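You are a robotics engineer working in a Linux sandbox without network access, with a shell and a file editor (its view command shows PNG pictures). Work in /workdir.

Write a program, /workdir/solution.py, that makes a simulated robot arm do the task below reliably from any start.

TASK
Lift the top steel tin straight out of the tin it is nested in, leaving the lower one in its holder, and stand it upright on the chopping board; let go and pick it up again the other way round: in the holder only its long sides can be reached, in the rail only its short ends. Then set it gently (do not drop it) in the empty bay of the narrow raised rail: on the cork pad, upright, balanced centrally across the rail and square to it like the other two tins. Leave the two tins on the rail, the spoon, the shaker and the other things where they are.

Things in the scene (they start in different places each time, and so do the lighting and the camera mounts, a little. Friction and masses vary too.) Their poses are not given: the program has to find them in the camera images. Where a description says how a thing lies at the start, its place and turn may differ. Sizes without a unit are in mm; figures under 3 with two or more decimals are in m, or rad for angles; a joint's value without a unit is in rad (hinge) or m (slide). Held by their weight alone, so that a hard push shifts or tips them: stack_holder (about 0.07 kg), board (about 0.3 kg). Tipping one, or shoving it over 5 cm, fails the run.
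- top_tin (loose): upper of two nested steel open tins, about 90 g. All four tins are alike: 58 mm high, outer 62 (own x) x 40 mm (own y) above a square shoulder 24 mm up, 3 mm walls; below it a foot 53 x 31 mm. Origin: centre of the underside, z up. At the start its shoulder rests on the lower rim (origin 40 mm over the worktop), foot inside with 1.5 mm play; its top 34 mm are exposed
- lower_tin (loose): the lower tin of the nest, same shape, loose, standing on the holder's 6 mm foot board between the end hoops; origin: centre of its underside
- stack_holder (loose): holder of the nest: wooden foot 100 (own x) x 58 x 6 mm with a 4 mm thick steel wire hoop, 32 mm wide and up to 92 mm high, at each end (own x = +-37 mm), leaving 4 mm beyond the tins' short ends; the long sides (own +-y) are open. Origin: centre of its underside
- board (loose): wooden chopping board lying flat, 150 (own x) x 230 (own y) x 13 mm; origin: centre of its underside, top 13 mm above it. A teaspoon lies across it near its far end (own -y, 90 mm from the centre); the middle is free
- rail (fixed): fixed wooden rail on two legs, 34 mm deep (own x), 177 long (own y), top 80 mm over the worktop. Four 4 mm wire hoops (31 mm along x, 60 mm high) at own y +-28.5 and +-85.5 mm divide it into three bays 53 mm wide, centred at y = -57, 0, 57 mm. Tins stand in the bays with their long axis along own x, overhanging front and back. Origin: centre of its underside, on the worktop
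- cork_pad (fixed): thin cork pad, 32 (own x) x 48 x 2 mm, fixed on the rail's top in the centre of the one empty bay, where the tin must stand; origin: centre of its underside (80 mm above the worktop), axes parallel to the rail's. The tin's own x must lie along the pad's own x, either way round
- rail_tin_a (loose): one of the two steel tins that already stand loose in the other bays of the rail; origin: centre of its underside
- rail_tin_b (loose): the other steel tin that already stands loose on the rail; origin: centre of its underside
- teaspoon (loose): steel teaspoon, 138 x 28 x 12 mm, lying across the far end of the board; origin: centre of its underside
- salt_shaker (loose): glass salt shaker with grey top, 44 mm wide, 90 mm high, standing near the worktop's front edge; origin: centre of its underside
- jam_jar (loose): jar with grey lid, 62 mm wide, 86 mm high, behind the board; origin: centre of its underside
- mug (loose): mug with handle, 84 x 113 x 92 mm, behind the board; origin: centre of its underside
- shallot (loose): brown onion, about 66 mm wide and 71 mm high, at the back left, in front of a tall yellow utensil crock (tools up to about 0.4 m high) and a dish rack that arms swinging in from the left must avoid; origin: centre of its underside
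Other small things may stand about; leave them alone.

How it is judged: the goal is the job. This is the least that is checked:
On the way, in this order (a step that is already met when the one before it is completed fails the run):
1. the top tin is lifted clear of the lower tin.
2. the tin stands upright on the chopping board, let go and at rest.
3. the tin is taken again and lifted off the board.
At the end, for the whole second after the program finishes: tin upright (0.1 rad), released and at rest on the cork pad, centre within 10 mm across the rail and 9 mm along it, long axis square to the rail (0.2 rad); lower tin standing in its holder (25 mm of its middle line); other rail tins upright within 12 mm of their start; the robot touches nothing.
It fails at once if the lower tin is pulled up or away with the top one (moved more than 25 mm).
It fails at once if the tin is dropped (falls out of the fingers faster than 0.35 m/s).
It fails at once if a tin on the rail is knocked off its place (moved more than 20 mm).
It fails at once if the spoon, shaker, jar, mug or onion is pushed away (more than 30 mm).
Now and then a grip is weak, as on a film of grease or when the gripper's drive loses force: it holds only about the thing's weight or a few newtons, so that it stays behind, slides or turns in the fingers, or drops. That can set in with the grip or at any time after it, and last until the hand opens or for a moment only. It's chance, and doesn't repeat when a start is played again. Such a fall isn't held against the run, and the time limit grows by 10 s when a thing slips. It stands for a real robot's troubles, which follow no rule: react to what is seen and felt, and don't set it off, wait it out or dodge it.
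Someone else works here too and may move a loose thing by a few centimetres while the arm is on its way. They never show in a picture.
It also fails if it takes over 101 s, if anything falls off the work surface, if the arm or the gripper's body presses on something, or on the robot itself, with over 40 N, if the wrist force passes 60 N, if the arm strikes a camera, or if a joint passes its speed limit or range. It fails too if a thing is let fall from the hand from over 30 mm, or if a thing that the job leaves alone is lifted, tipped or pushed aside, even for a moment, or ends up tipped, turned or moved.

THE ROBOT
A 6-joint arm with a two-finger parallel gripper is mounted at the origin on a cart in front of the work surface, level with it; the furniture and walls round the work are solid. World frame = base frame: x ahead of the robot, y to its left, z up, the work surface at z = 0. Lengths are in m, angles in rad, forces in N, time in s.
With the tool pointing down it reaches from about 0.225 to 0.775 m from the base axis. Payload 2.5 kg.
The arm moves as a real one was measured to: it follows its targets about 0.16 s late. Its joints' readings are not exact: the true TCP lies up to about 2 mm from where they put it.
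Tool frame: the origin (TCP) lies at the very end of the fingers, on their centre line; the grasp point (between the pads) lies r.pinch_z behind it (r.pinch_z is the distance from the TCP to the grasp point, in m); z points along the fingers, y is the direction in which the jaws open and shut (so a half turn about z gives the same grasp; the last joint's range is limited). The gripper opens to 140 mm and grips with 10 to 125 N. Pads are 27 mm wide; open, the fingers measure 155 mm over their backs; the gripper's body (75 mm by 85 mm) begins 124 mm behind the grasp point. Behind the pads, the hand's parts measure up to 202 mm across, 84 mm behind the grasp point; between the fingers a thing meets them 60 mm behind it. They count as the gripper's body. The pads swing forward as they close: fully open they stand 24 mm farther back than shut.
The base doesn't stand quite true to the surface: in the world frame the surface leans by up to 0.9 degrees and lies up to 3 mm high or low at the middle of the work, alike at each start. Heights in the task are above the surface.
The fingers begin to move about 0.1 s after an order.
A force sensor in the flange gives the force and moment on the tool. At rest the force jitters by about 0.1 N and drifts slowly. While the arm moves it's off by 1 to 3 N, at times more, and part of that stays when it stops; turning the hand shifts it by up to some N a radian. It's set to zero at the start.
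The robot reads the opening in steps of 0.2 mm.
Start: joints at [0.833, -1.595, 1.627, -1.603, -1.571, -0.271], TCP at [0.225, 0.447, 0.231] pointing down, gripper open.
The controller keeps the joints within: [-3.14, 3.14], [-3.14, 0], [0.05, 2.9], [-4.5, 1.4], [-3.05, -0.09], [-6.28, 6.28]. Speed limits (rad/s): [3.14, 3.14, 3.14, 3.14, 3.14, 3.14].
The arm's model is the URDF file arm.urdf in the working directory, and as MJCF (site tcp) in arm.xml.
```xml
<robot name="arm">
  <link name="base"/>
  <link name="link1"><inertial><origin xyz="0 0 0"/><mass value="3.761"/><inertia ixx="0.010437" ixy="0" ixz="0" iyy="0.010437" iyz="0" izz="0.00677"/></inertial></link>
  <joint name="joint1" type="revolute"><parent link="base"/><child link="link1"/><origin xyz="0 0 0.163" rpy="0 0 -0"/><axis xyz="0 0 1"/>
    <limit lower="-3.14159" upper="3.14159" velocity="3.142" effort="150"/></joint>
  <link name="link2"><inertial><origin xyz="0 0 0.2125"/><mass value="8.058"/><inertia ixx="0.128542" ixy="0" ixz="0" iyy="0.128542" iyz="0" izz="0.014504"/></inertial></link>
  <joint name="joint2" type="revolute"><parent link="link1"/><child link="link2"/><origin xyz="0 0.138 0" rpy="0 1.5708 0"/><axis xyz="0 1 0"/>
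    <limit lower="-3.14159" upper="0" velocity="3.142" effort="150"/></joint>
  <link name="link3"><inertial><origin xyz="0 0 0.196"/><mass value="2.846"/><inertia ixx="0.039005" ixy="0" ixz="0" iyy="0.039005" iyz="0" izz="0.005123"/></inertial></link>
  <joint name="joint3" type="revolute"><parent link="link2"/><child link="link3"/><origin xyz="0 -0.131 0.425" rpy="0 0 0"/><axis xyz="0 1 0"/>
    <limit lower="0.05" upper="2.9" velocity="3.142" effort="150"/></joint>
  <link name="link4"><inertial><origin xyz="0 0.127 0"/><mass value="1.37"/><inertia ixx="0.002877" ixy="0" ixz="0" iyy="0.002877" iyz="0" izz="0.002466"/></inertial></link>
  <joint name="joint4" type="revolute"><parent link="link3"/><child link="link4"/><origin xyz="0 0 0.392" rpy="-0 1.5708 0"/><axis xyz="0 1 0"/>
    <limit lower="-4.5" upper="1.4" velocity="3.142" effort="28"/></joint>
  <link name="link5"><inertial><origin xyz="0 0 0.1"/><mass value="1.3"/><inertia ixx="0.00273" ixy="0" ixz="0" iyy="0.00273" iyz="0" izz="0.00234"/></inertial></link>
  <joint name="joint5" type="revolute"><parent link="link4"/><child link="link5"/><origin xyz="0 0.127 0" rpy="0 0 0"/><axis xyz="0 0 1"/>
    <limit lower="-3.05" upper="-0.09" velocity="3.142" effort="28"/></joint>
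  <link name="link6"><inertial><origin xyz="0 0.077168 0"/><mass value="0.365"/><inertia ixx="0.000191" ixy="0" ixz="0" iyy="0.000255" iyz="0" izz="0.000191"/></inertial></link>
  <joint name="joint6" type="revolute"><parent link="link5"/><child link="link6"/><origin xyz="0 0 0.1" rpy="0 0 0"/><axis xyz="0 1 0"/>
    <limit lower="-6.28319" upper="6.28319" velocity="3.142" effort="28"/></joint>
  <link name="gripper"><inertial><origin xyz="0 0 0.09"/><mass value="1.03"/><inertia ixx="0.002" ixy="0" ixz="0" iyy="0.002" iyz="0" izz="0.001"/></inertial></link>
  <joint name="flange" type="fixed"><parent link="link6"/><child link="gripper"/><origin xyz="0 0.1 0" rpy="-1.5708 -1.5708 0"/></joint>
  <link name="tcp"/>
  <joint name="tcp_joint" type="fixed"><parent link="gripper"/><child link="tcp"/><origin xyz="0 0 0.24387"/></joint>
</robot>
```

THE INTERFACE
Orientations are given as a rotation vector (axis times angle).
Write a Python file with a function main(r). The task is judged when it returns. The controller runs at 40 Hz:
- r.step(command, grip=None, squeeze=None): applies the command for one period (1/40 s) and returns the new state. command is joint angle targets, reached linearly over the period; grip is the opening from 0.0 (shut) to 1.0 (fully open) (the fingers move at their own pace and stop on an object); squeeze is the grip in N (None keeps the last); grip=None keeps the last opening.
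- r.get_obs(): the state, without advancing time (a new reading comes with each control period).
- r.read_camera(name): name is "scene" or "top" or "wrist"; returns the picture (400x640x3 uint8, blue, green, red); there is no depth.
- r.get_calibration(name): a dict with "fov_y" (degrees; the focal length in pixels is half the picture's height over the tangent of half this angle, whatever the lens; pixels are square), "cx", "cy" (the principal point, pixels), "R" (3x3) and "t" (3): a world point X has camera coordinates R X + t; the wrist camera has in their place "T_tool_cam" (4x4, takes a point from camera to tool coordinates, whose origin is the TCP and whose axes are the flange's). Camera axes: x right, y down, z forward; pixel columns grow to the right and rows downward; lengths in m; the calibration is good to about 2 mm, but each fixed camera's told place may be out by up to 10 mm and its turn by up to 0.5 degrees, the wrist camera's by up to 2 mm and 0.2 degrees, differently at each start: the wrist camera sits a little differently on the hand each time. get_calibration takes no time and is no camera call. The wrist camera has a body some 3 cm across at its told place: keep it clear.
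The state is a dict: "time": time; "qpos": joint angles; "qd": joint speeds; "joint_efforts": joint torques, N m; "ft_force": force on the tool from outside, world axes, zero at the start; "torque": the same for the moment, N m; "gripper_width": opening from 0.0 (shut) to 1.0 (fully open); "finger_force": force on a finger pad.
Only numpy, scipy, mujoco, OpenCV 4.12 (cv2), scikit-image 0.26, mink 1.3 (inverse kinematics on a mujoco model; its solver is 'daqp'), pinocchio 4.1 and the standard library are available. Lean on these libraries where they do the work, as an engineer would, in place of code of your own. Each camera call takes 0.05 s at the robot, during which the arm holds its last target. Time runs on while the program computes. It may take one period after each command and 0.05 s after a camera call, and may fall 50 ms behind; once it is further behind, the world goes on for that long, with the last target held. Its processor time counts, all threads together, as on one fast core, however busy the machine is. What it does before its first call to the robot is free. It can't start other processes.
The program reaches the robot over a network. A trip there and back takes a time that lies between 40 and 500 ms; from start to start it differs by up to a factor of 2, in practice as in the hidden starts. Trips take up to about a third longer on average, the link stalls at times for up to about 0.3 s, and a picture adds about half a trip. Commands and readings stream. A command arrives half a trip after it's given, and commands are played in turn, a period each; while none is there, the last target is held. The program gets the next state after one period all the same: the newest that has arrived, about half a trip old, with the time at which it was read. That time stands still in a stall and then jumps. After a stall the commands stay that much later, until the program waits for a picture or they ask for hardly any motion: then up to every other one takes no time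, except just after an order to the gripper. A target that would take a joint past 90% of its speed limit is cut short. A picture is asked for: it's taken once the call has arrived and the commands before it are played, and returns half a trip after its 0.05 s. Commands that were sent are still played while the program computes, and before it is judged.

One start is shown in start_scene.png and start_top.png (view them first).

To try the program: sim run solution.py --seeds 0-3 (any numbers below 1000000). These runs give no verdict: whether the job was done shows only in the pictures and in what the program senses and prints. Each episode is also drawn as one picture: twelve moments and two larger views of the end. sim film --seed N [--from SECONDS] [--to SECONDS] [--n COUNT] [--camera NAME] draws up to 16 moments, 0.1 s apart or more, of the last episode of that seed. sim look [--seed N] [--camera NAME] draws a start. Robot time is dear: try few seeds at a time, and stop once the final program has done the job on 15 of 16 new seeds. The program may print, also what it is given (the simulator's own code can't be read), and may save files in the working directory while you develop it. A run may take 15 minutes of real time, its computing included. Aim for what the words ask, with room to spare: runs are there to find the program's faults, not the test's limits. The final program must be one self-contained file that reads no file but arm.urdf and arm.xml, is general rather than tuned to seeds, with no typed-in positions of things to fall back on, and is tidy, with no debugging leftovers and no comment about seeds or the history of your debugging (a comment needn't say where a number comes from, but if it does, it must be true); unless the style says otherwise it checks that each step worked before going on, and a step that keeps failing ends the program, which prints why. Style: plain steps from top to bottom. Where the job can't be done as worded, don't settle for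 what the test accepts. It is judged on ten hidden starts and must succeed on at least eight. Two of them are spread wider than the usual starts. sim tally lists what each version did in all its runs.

View /workdir/start_scene.png

View /workdir/start_top.png

```bash
cd /workdir; ls -la; cat arm.xml; sim --help; nproc
```

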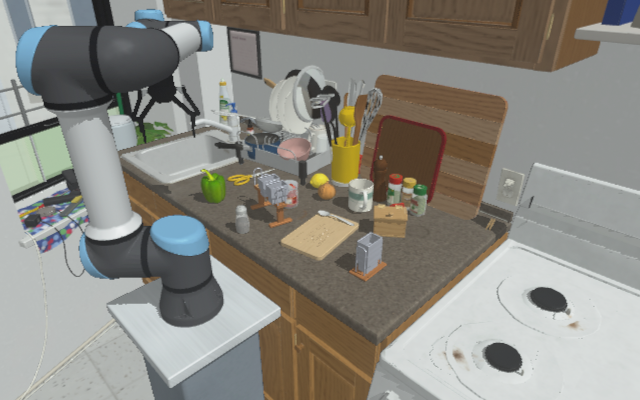

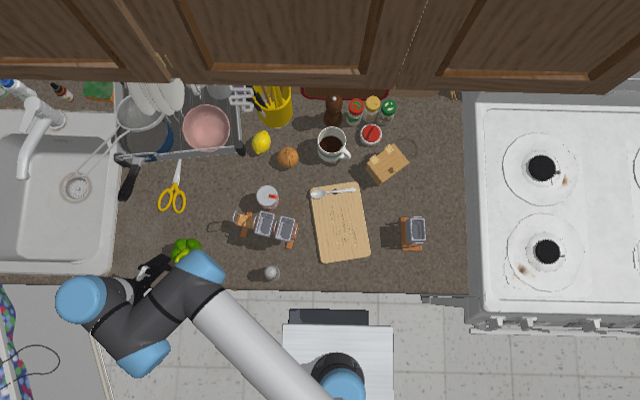

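```text
total 696
drwxr-xr-x  3 agent agent   4096 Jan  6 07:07 .
drwxr-xr-x 23 root  root    4096 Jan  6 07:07 ..
-rw-r--r--  1 agent agent   2854 Jan  1  1970 arm.urdf
-rw-r--r--  1 agent agent   1910 Jan  1  1970 arm.xml
drwxr-xr-x  2 agent agent   4096 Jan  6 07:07 pics
-rw-r--r--  1 agent agent 315132 Jan  1  1970 start_scene.png
-rw-r--r--  1 agent agent 373157 Jan  1  1970 start_top.png
<mujoco model="arm">
  <compiler angle="radian" eulerseq="XYZ"/>
  <worldbody>
    <body name="link1" pos="0 0 0.163" euler="0 0 -0">
      <joint name="joint1" axis="0 0 1" range="-3.14159 3.14159" armature="2.92"/>
      <inertial pos="0 0 0" mass="3.761" fullinertia="0.010437 0.010437 0.00677 0 0 0"/>
      <body name="link2" pos="0 0.138 0" euler="0 1.5708 0">
        <joint name="joint2" axis="0 1 0" range="-3.14159 0" armature="2.93"/>
        <inertial pos="0 0 0.2125" mass="8.058" fullinertia="0.128542 0.128542 0.014504 0 0 0"/>
        <body name="link3" pos="0 -0.131 0.425" euler="0 0 0">
          <joint name="joint3" axis="0 1 0" range="0.05 2.9" armature="2.59"/>
          <inertial pos="0 0 0.196" mass="2.846" fullinertia="0.039005 0.039005 0.005123 0 0 0"/>
          <body name="link4" pos="0 0 0.392" euler="-0 1.5708 0">
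            <joint name="joint4" axis="0 1 0" range="-4.5 1.4" armature="0.304"/>
            <inertial pos="0 0.127 0" mass="1.37" fullinertia="0.002877 0.002877 0.002466 0 0 0"/>
            <body name="link5" pos="0 0.127 0" euler="0 0 0">
              <joint name="joint5" axis="0 0 1" range="-3.05 -0.09" armature="0.299"/>
              <inertial pos="0 0 0.1" mass="1.3" fullinertia="0.00273 0.00273 0.00234 0 0 0"/>
              <body name="link6" pos="0 0 0.1" euler="0 0 0">
                <joint name="joint6" axis="0 1 0" range="-6.28319 6.28319" armature="0.292"/>
                <inertial pos="0 0.077168 0" mass="0.365" fullinertia="0.000191 0.000255 0.000191 0 0 0"/>
                <body name="gripper" pos="0 0.1 0" euler="-1.5708 -1.5708 0">
                  <inertial pos="0 0 0.090" mass="1.03" diaginertia="0.002 0.002 0.001"/>
                  <site name="tcp" pos="0 0 0.24387"/>
                </body>
              </body>
            </body>
          </body>
        </body>
      </body>
    </body>
  </worldbody>
</mujoco>usage: sim [-h] {run,look,film,tally} ...

positional arguments:
  {run,look,film,tally}

options:
  -h, --help            show this help message and exit
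4
```

```bash
cd /workdir; sim run --help; sim look --help; sim film --help; sim tally --help; ls pics; python -V; python -c "import matplotlib" ; sim look --seed 1 --camera wrist; sim look --seed 1 --camera top
```

```text
usage: sim run [-h] [--seeds SEEDS] [--film] program

positional arguments:
  program

options:
  -h, --help     show this help message and exit
  --seeds SEEDS
  --film
usage: sim look [-h] [--seed SEED] [--camera CAMERA]

options:
  -h, --help       show this help message and exit
  --seed SEED
  --camera CAMERA
usage: sim film [-h] [--seed SEED] [--from START] [--to STOP] [--n N]
                [--camera CAMERA]

options:
  -h, --help       show this help message and exit
  --seed SEED
  --from START
  --to STOP
  --n N
  --camera CAMERA
usage: sim tally [-h] [program]

positional arguments:
  program

options:
  -h, --help  show this help message and exit
Python 3.13.15
picture: /workdir/pics/look_1.png
picture: /workdir/pics/look_2.png
Traceback (most recent call last):
  File "<string>", line 1, in <module>
    import matplotlib
ModuleNotFoundError: No module named 'matplotlib'
```

View /workdir/pics/look_1.png

View /workdir/pics/look_2.png

```bash
cd /workdir; for s in 2 3 4 5 6 7 8 9 10 11 12 13; do sim look --seed $s --camera top; done
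```

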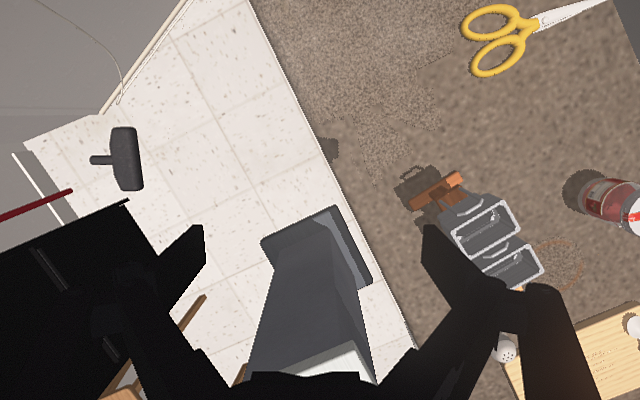

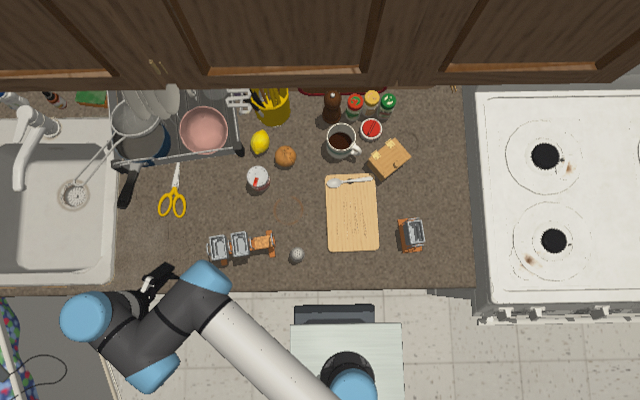

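```text
picture: /workdir/pics/look_3.png
picture: /workdir/pics/look_4.png
picture: /workdir/pics/look_5.png
picture: /workdir/pics/look_6.png
picture: /workdir/pics/look_7.png
picture: /workdir/pics/look_8.png
picture: /workdir/pics/look_9.png
picture: /workdir/pics/look_10.png
picture: /workdir/pics/look_11.png
picture: /workdir/pics/look_12.png
picture: /workdir/pics/look_13.png
picture: /workdir/pics/look_14.png
```

```bash
cd /workdir; cat > mont.py <<'E'
import cv2,numpy as np
ims=[cv2.resize(cv2.imread(f'pics/look_{i}.png')[110:310,160:480],None,fx=1.7,fy=1.7,interpolation=cv2.INTER_CUBIC) for i in range(3,15)]
cv2.imwrite('m.png',np.vstack([np.hstack(ims[i:i+3]) for i in range(0,12,3)]))
E
python mont.py
```

View /workdir/m.png

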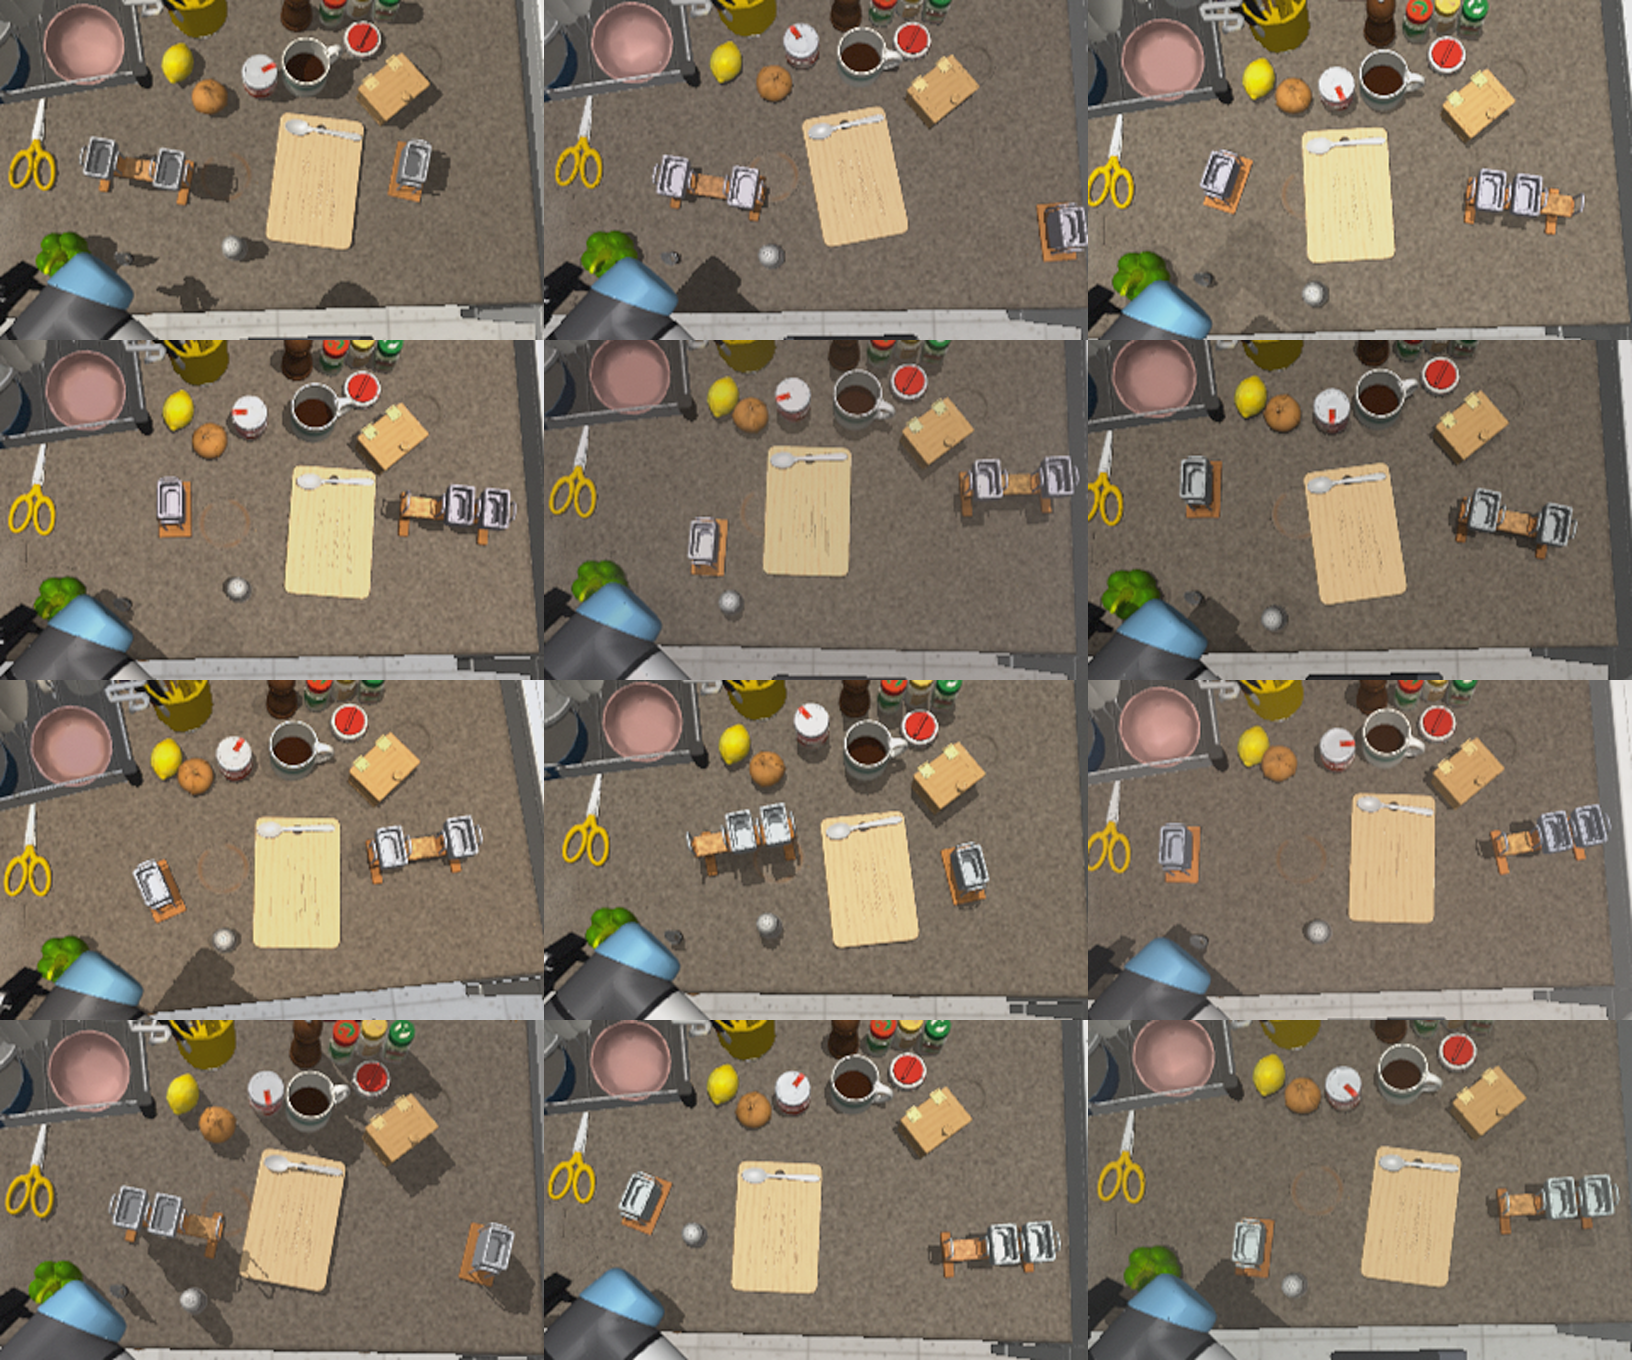

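```bash
cd /workdir; mkdir -p d; cat > probe0.py <<'E'
import numpy as np, time
def main(r):
    np.set_printoptions(precision=4,suppress=True)
    print(r.pinch_z, [a for a in dir(r) if not a.startswith('_')])
    for c in ('scene','top','wrist'): print(c, r.get_calibration(c))
    o=r.get_obs(); print(o)
    q=np.array(o['qpos'])
    for g in (0.5,0.0,0.3):
      for i in range(40):
        o=r.step(q,g,20)
        if i%4==0: print(round(o['time'],3),o['gripper_width'],o['finger_force'])
    r.read_camera('wrist'); print(r.get_obs()['time'])
    r.read_camera('wrist'); print(r.get_obs()['time'])
E
sim run probe0.py --seeds 1
```

```text
seed 1: ran (5.01 s)
  peaks (forces smoothed over 0.04 s; joint_speed as a share of its limit): {'wrist_N': 0.32, 'joint_speed': 0.0}
  printed:
    0.0188 ['MotionError', 'get_calibration', 'get_obs', 'pinch_z', 'read_camera', 'step']
    scene {'fov_y': 49.760433687117015, 'cx': 317.96173354834394, 'cy': 196.28214651265853, 'R': array([[ 0.7129, -0.7012, -0.007 ],
           [-0.3259, -0.3224, -0.8887],
           [ 0.621 ,  0.6358, -0.4584]]), 't': array([-0.3051,  0.2618,  1.0301])}
    top {'fov_y': 46.39112206180752, 'cx': 317.31483059858647, 'cy': 204.94143743789067, 'R': array([[-0.0189, -0.9998,  0.0021],
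           [-0.9873,  0.0184, -0.1576],
           [ 0.1576, -0.005 , -0.9875]]), 't': array([0.0944, 0.4778, 1.3012])}
    wrist {'fov_y': 62.29647342720979, 'cx': 319.6950350905973, 'cy': 194.77133776730776, 'T_tool_cam': array([[-0.0001, -0.9696, -0.2445,  0.0819],
           [ 1.    , -0.0001, -0.    ,  0.0021],
           [-0.    , -0.2445,  0.9696, -0.2236],
           [ 0.    ,  0.    ,  0.    ,  1.    ]])}
    {'time': 0.0, 'qpos': array([ 0.8327, -1.5945,  1.6272, -1.6035, -1.5708, -0.2713]), 'qd': array([-0.0006,  0.0005, -0.0025,  0.0004,  0.0028,  0.002 ]), 'joint_efforts': array([ -0.0871, -22.3016, -23.6876,  -2.693 ,   0.0432,   0.0465]), 'ft_force': array([0., 0., 0.]), 'torque': array([0.0124, 0.0083, 0.0047]), 'finger_force': 0.0, 'gripper_width': 1.0003499999999999}
    0.0 1.0003499999999999 0.0
    0.025 1.0003499999999999 0.0
    0.125 1.0003499999999999 0.0
    0.225 0.97065 0.0
    0.325 0.7965 0.0
    0.425 0.61695 0.0
    0.525 0.5008499999999999 0.0
    0.625 0.4995 0.0
    0.725 0.4995 0.0
    0.825 0.4995 0.0
    0.925 0.4995 0.0
    1.025 0.4995 0.0
    1.125 0.4995 0.0
    1.225 0.48329999999999995 0.0
    1.325 0.3105 0.0
    1.425 0.1323 0.0
    1.525 0.00135 0.0
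    1.625 0.0 0.0
    1.725 0.0 0.0
    1.825 0.0 0.0
    1.925 0.0 0.0
    2.025 0.0 0.0
    2.125 0.0 0.0
    2.225 0.0162 0.0
    2.325 0.189 0.0
    2.425 0.29969999999999997 0.0
    2.525 0.29969999999999997 0.0
    2.625 0.29969999999999997 0.0
    2.725 0.29969999999999997 0.0
    2.825 0.29969999999999997 0.0
    3.2583
    3.6083
seed 1 drawn, picture: /workdir/pics/film_1_1.png
1 run
```

```bash
cd /workdir; sim look --seed 1 --camera scene; python -c "
import cv2,numpy as np
a=cv2.imread('pics/look_15.png');b=cv2.imread('pics/look_2.png')
cv2.imwrite('m.png',cv2.resize(np.vstack([a,b]),None,fx=2,fy=2,interpolation=cv2.INTER_CUBIC))"
```

View /workdir/m.png

```text
picture: /workdir/pics/look_15.png
```

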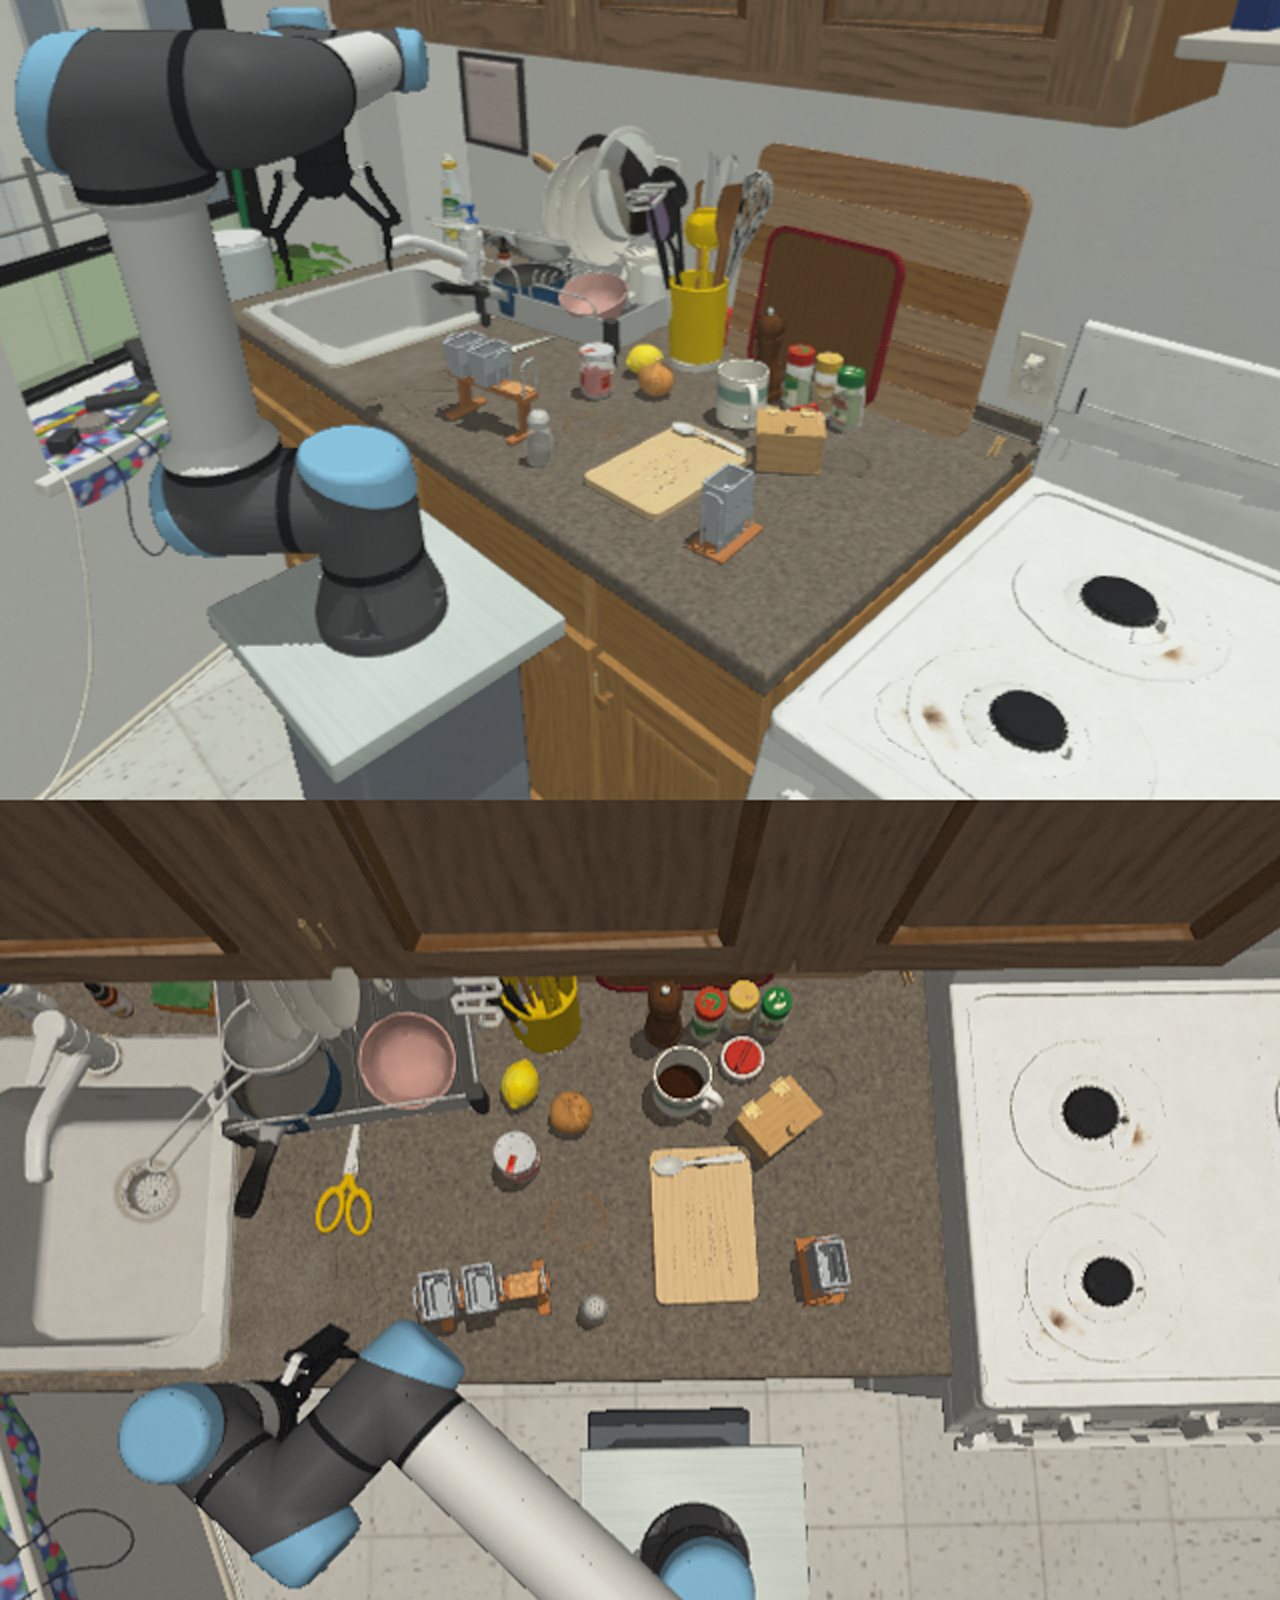

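```bash
cd /workdir; cat > tri.py <<'E'
import numpy as np
S=dict(f=200/np.tan(np.radians(49.76/2)),c=(317.96,196.28),R=np.array([[ 0.7129, -0.7012, -0.007 ],[-0.3259, -0.3224, -0.8887],[ 0.621 ,  0.6358, -0.4584]]),t=np.array([-0.3051,  0.2618,  1.0301]))
T=dict(f=200/np.tan(np.radians(46.39/2)),c=(317.3,204.9),R=np.array([[-0.0189, -0.9998,  0.0021],[-0.9873,  0.0184, -0.1576],[ 0.1576, -0.005 , -0.9875]]),t=np.array([0.0944, 0.4778, 1.3012]))
def ray(C,p):
    d=C['R'].T@np.array([(p[0]-C['c'][0])/C['f'],(p[1]-C['c'][1])/C['f'],1]);return -C['R'].T@C['t'],d/np.linalg.norm(d)
def tri(a,b):
    (o1,d1),(o2,d2)=ray(S,a),ray(T,b);s=np.linalg.lstsq(np.c_[d1,-d2],o2-o1,rcond=None)[0];print(o1+s[0]*d1,o2+s[1]*d2)
tri((565,63),(612,82)); tri((523,30),(596,63)); tri((412,12),(446,64))
tri((269,206),(297,253)); tri((328,258),(378,251)); tri((383,344),(475,289))
for p in [(330,251),(326,175),(412,240),(240,245),(160,200),(390,160),(470,200),(285,157),(270,105)]:
    o,d=ray(T,p);print(p,o-d*o[2]/d[2])
E
python tri.py
```

```text
[ 0.63704769 -0.49683175  0.540915  ] [ 0.62791226 -0.47604324  0.5228841 ]
[ 0.63242775 -0.40346371  0.59640923] [ 0.63208551 -0.40276477  0.59579382]
[ 0.62363735 -0.13345197  0.61862518] [ 0.62386759 -0.13376507  0.61883099]
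[0.35385164 0.13369448 0.08342843] [0.34054562 0.14346264 0.0830701 ]
[ 0.3647633  -0.10376076  0.0072742 ] [ 0.34636763 -0.08801645  0.00412566]
[ 0.24804864 -0.38660007 -0.0215541 ] [ 0.23201496 -0.3714713  -0.0261919 ]
(330, 251) [0.34922342 0.05089238 0.        ]
(326, 175) [0.57527289 0.05756518 0.        ]
(412, 240) [ 0.3767123  -0.18901233  0.        ]
(240, 245) [0.37154101 0.31233628 0.        ]
(160, 200) [0.50878011 0.54944148 0.        ]
(390, 160) [ 0.61773184 -0.13527086  0.        ]
(470, 200) [ 0.49179085 -0.36663342  0.        ]
(285, 157) [0.63276258 0.17931441 0.        ]
(270, 105) [0.79712092 0.22379823 0.        ]
```

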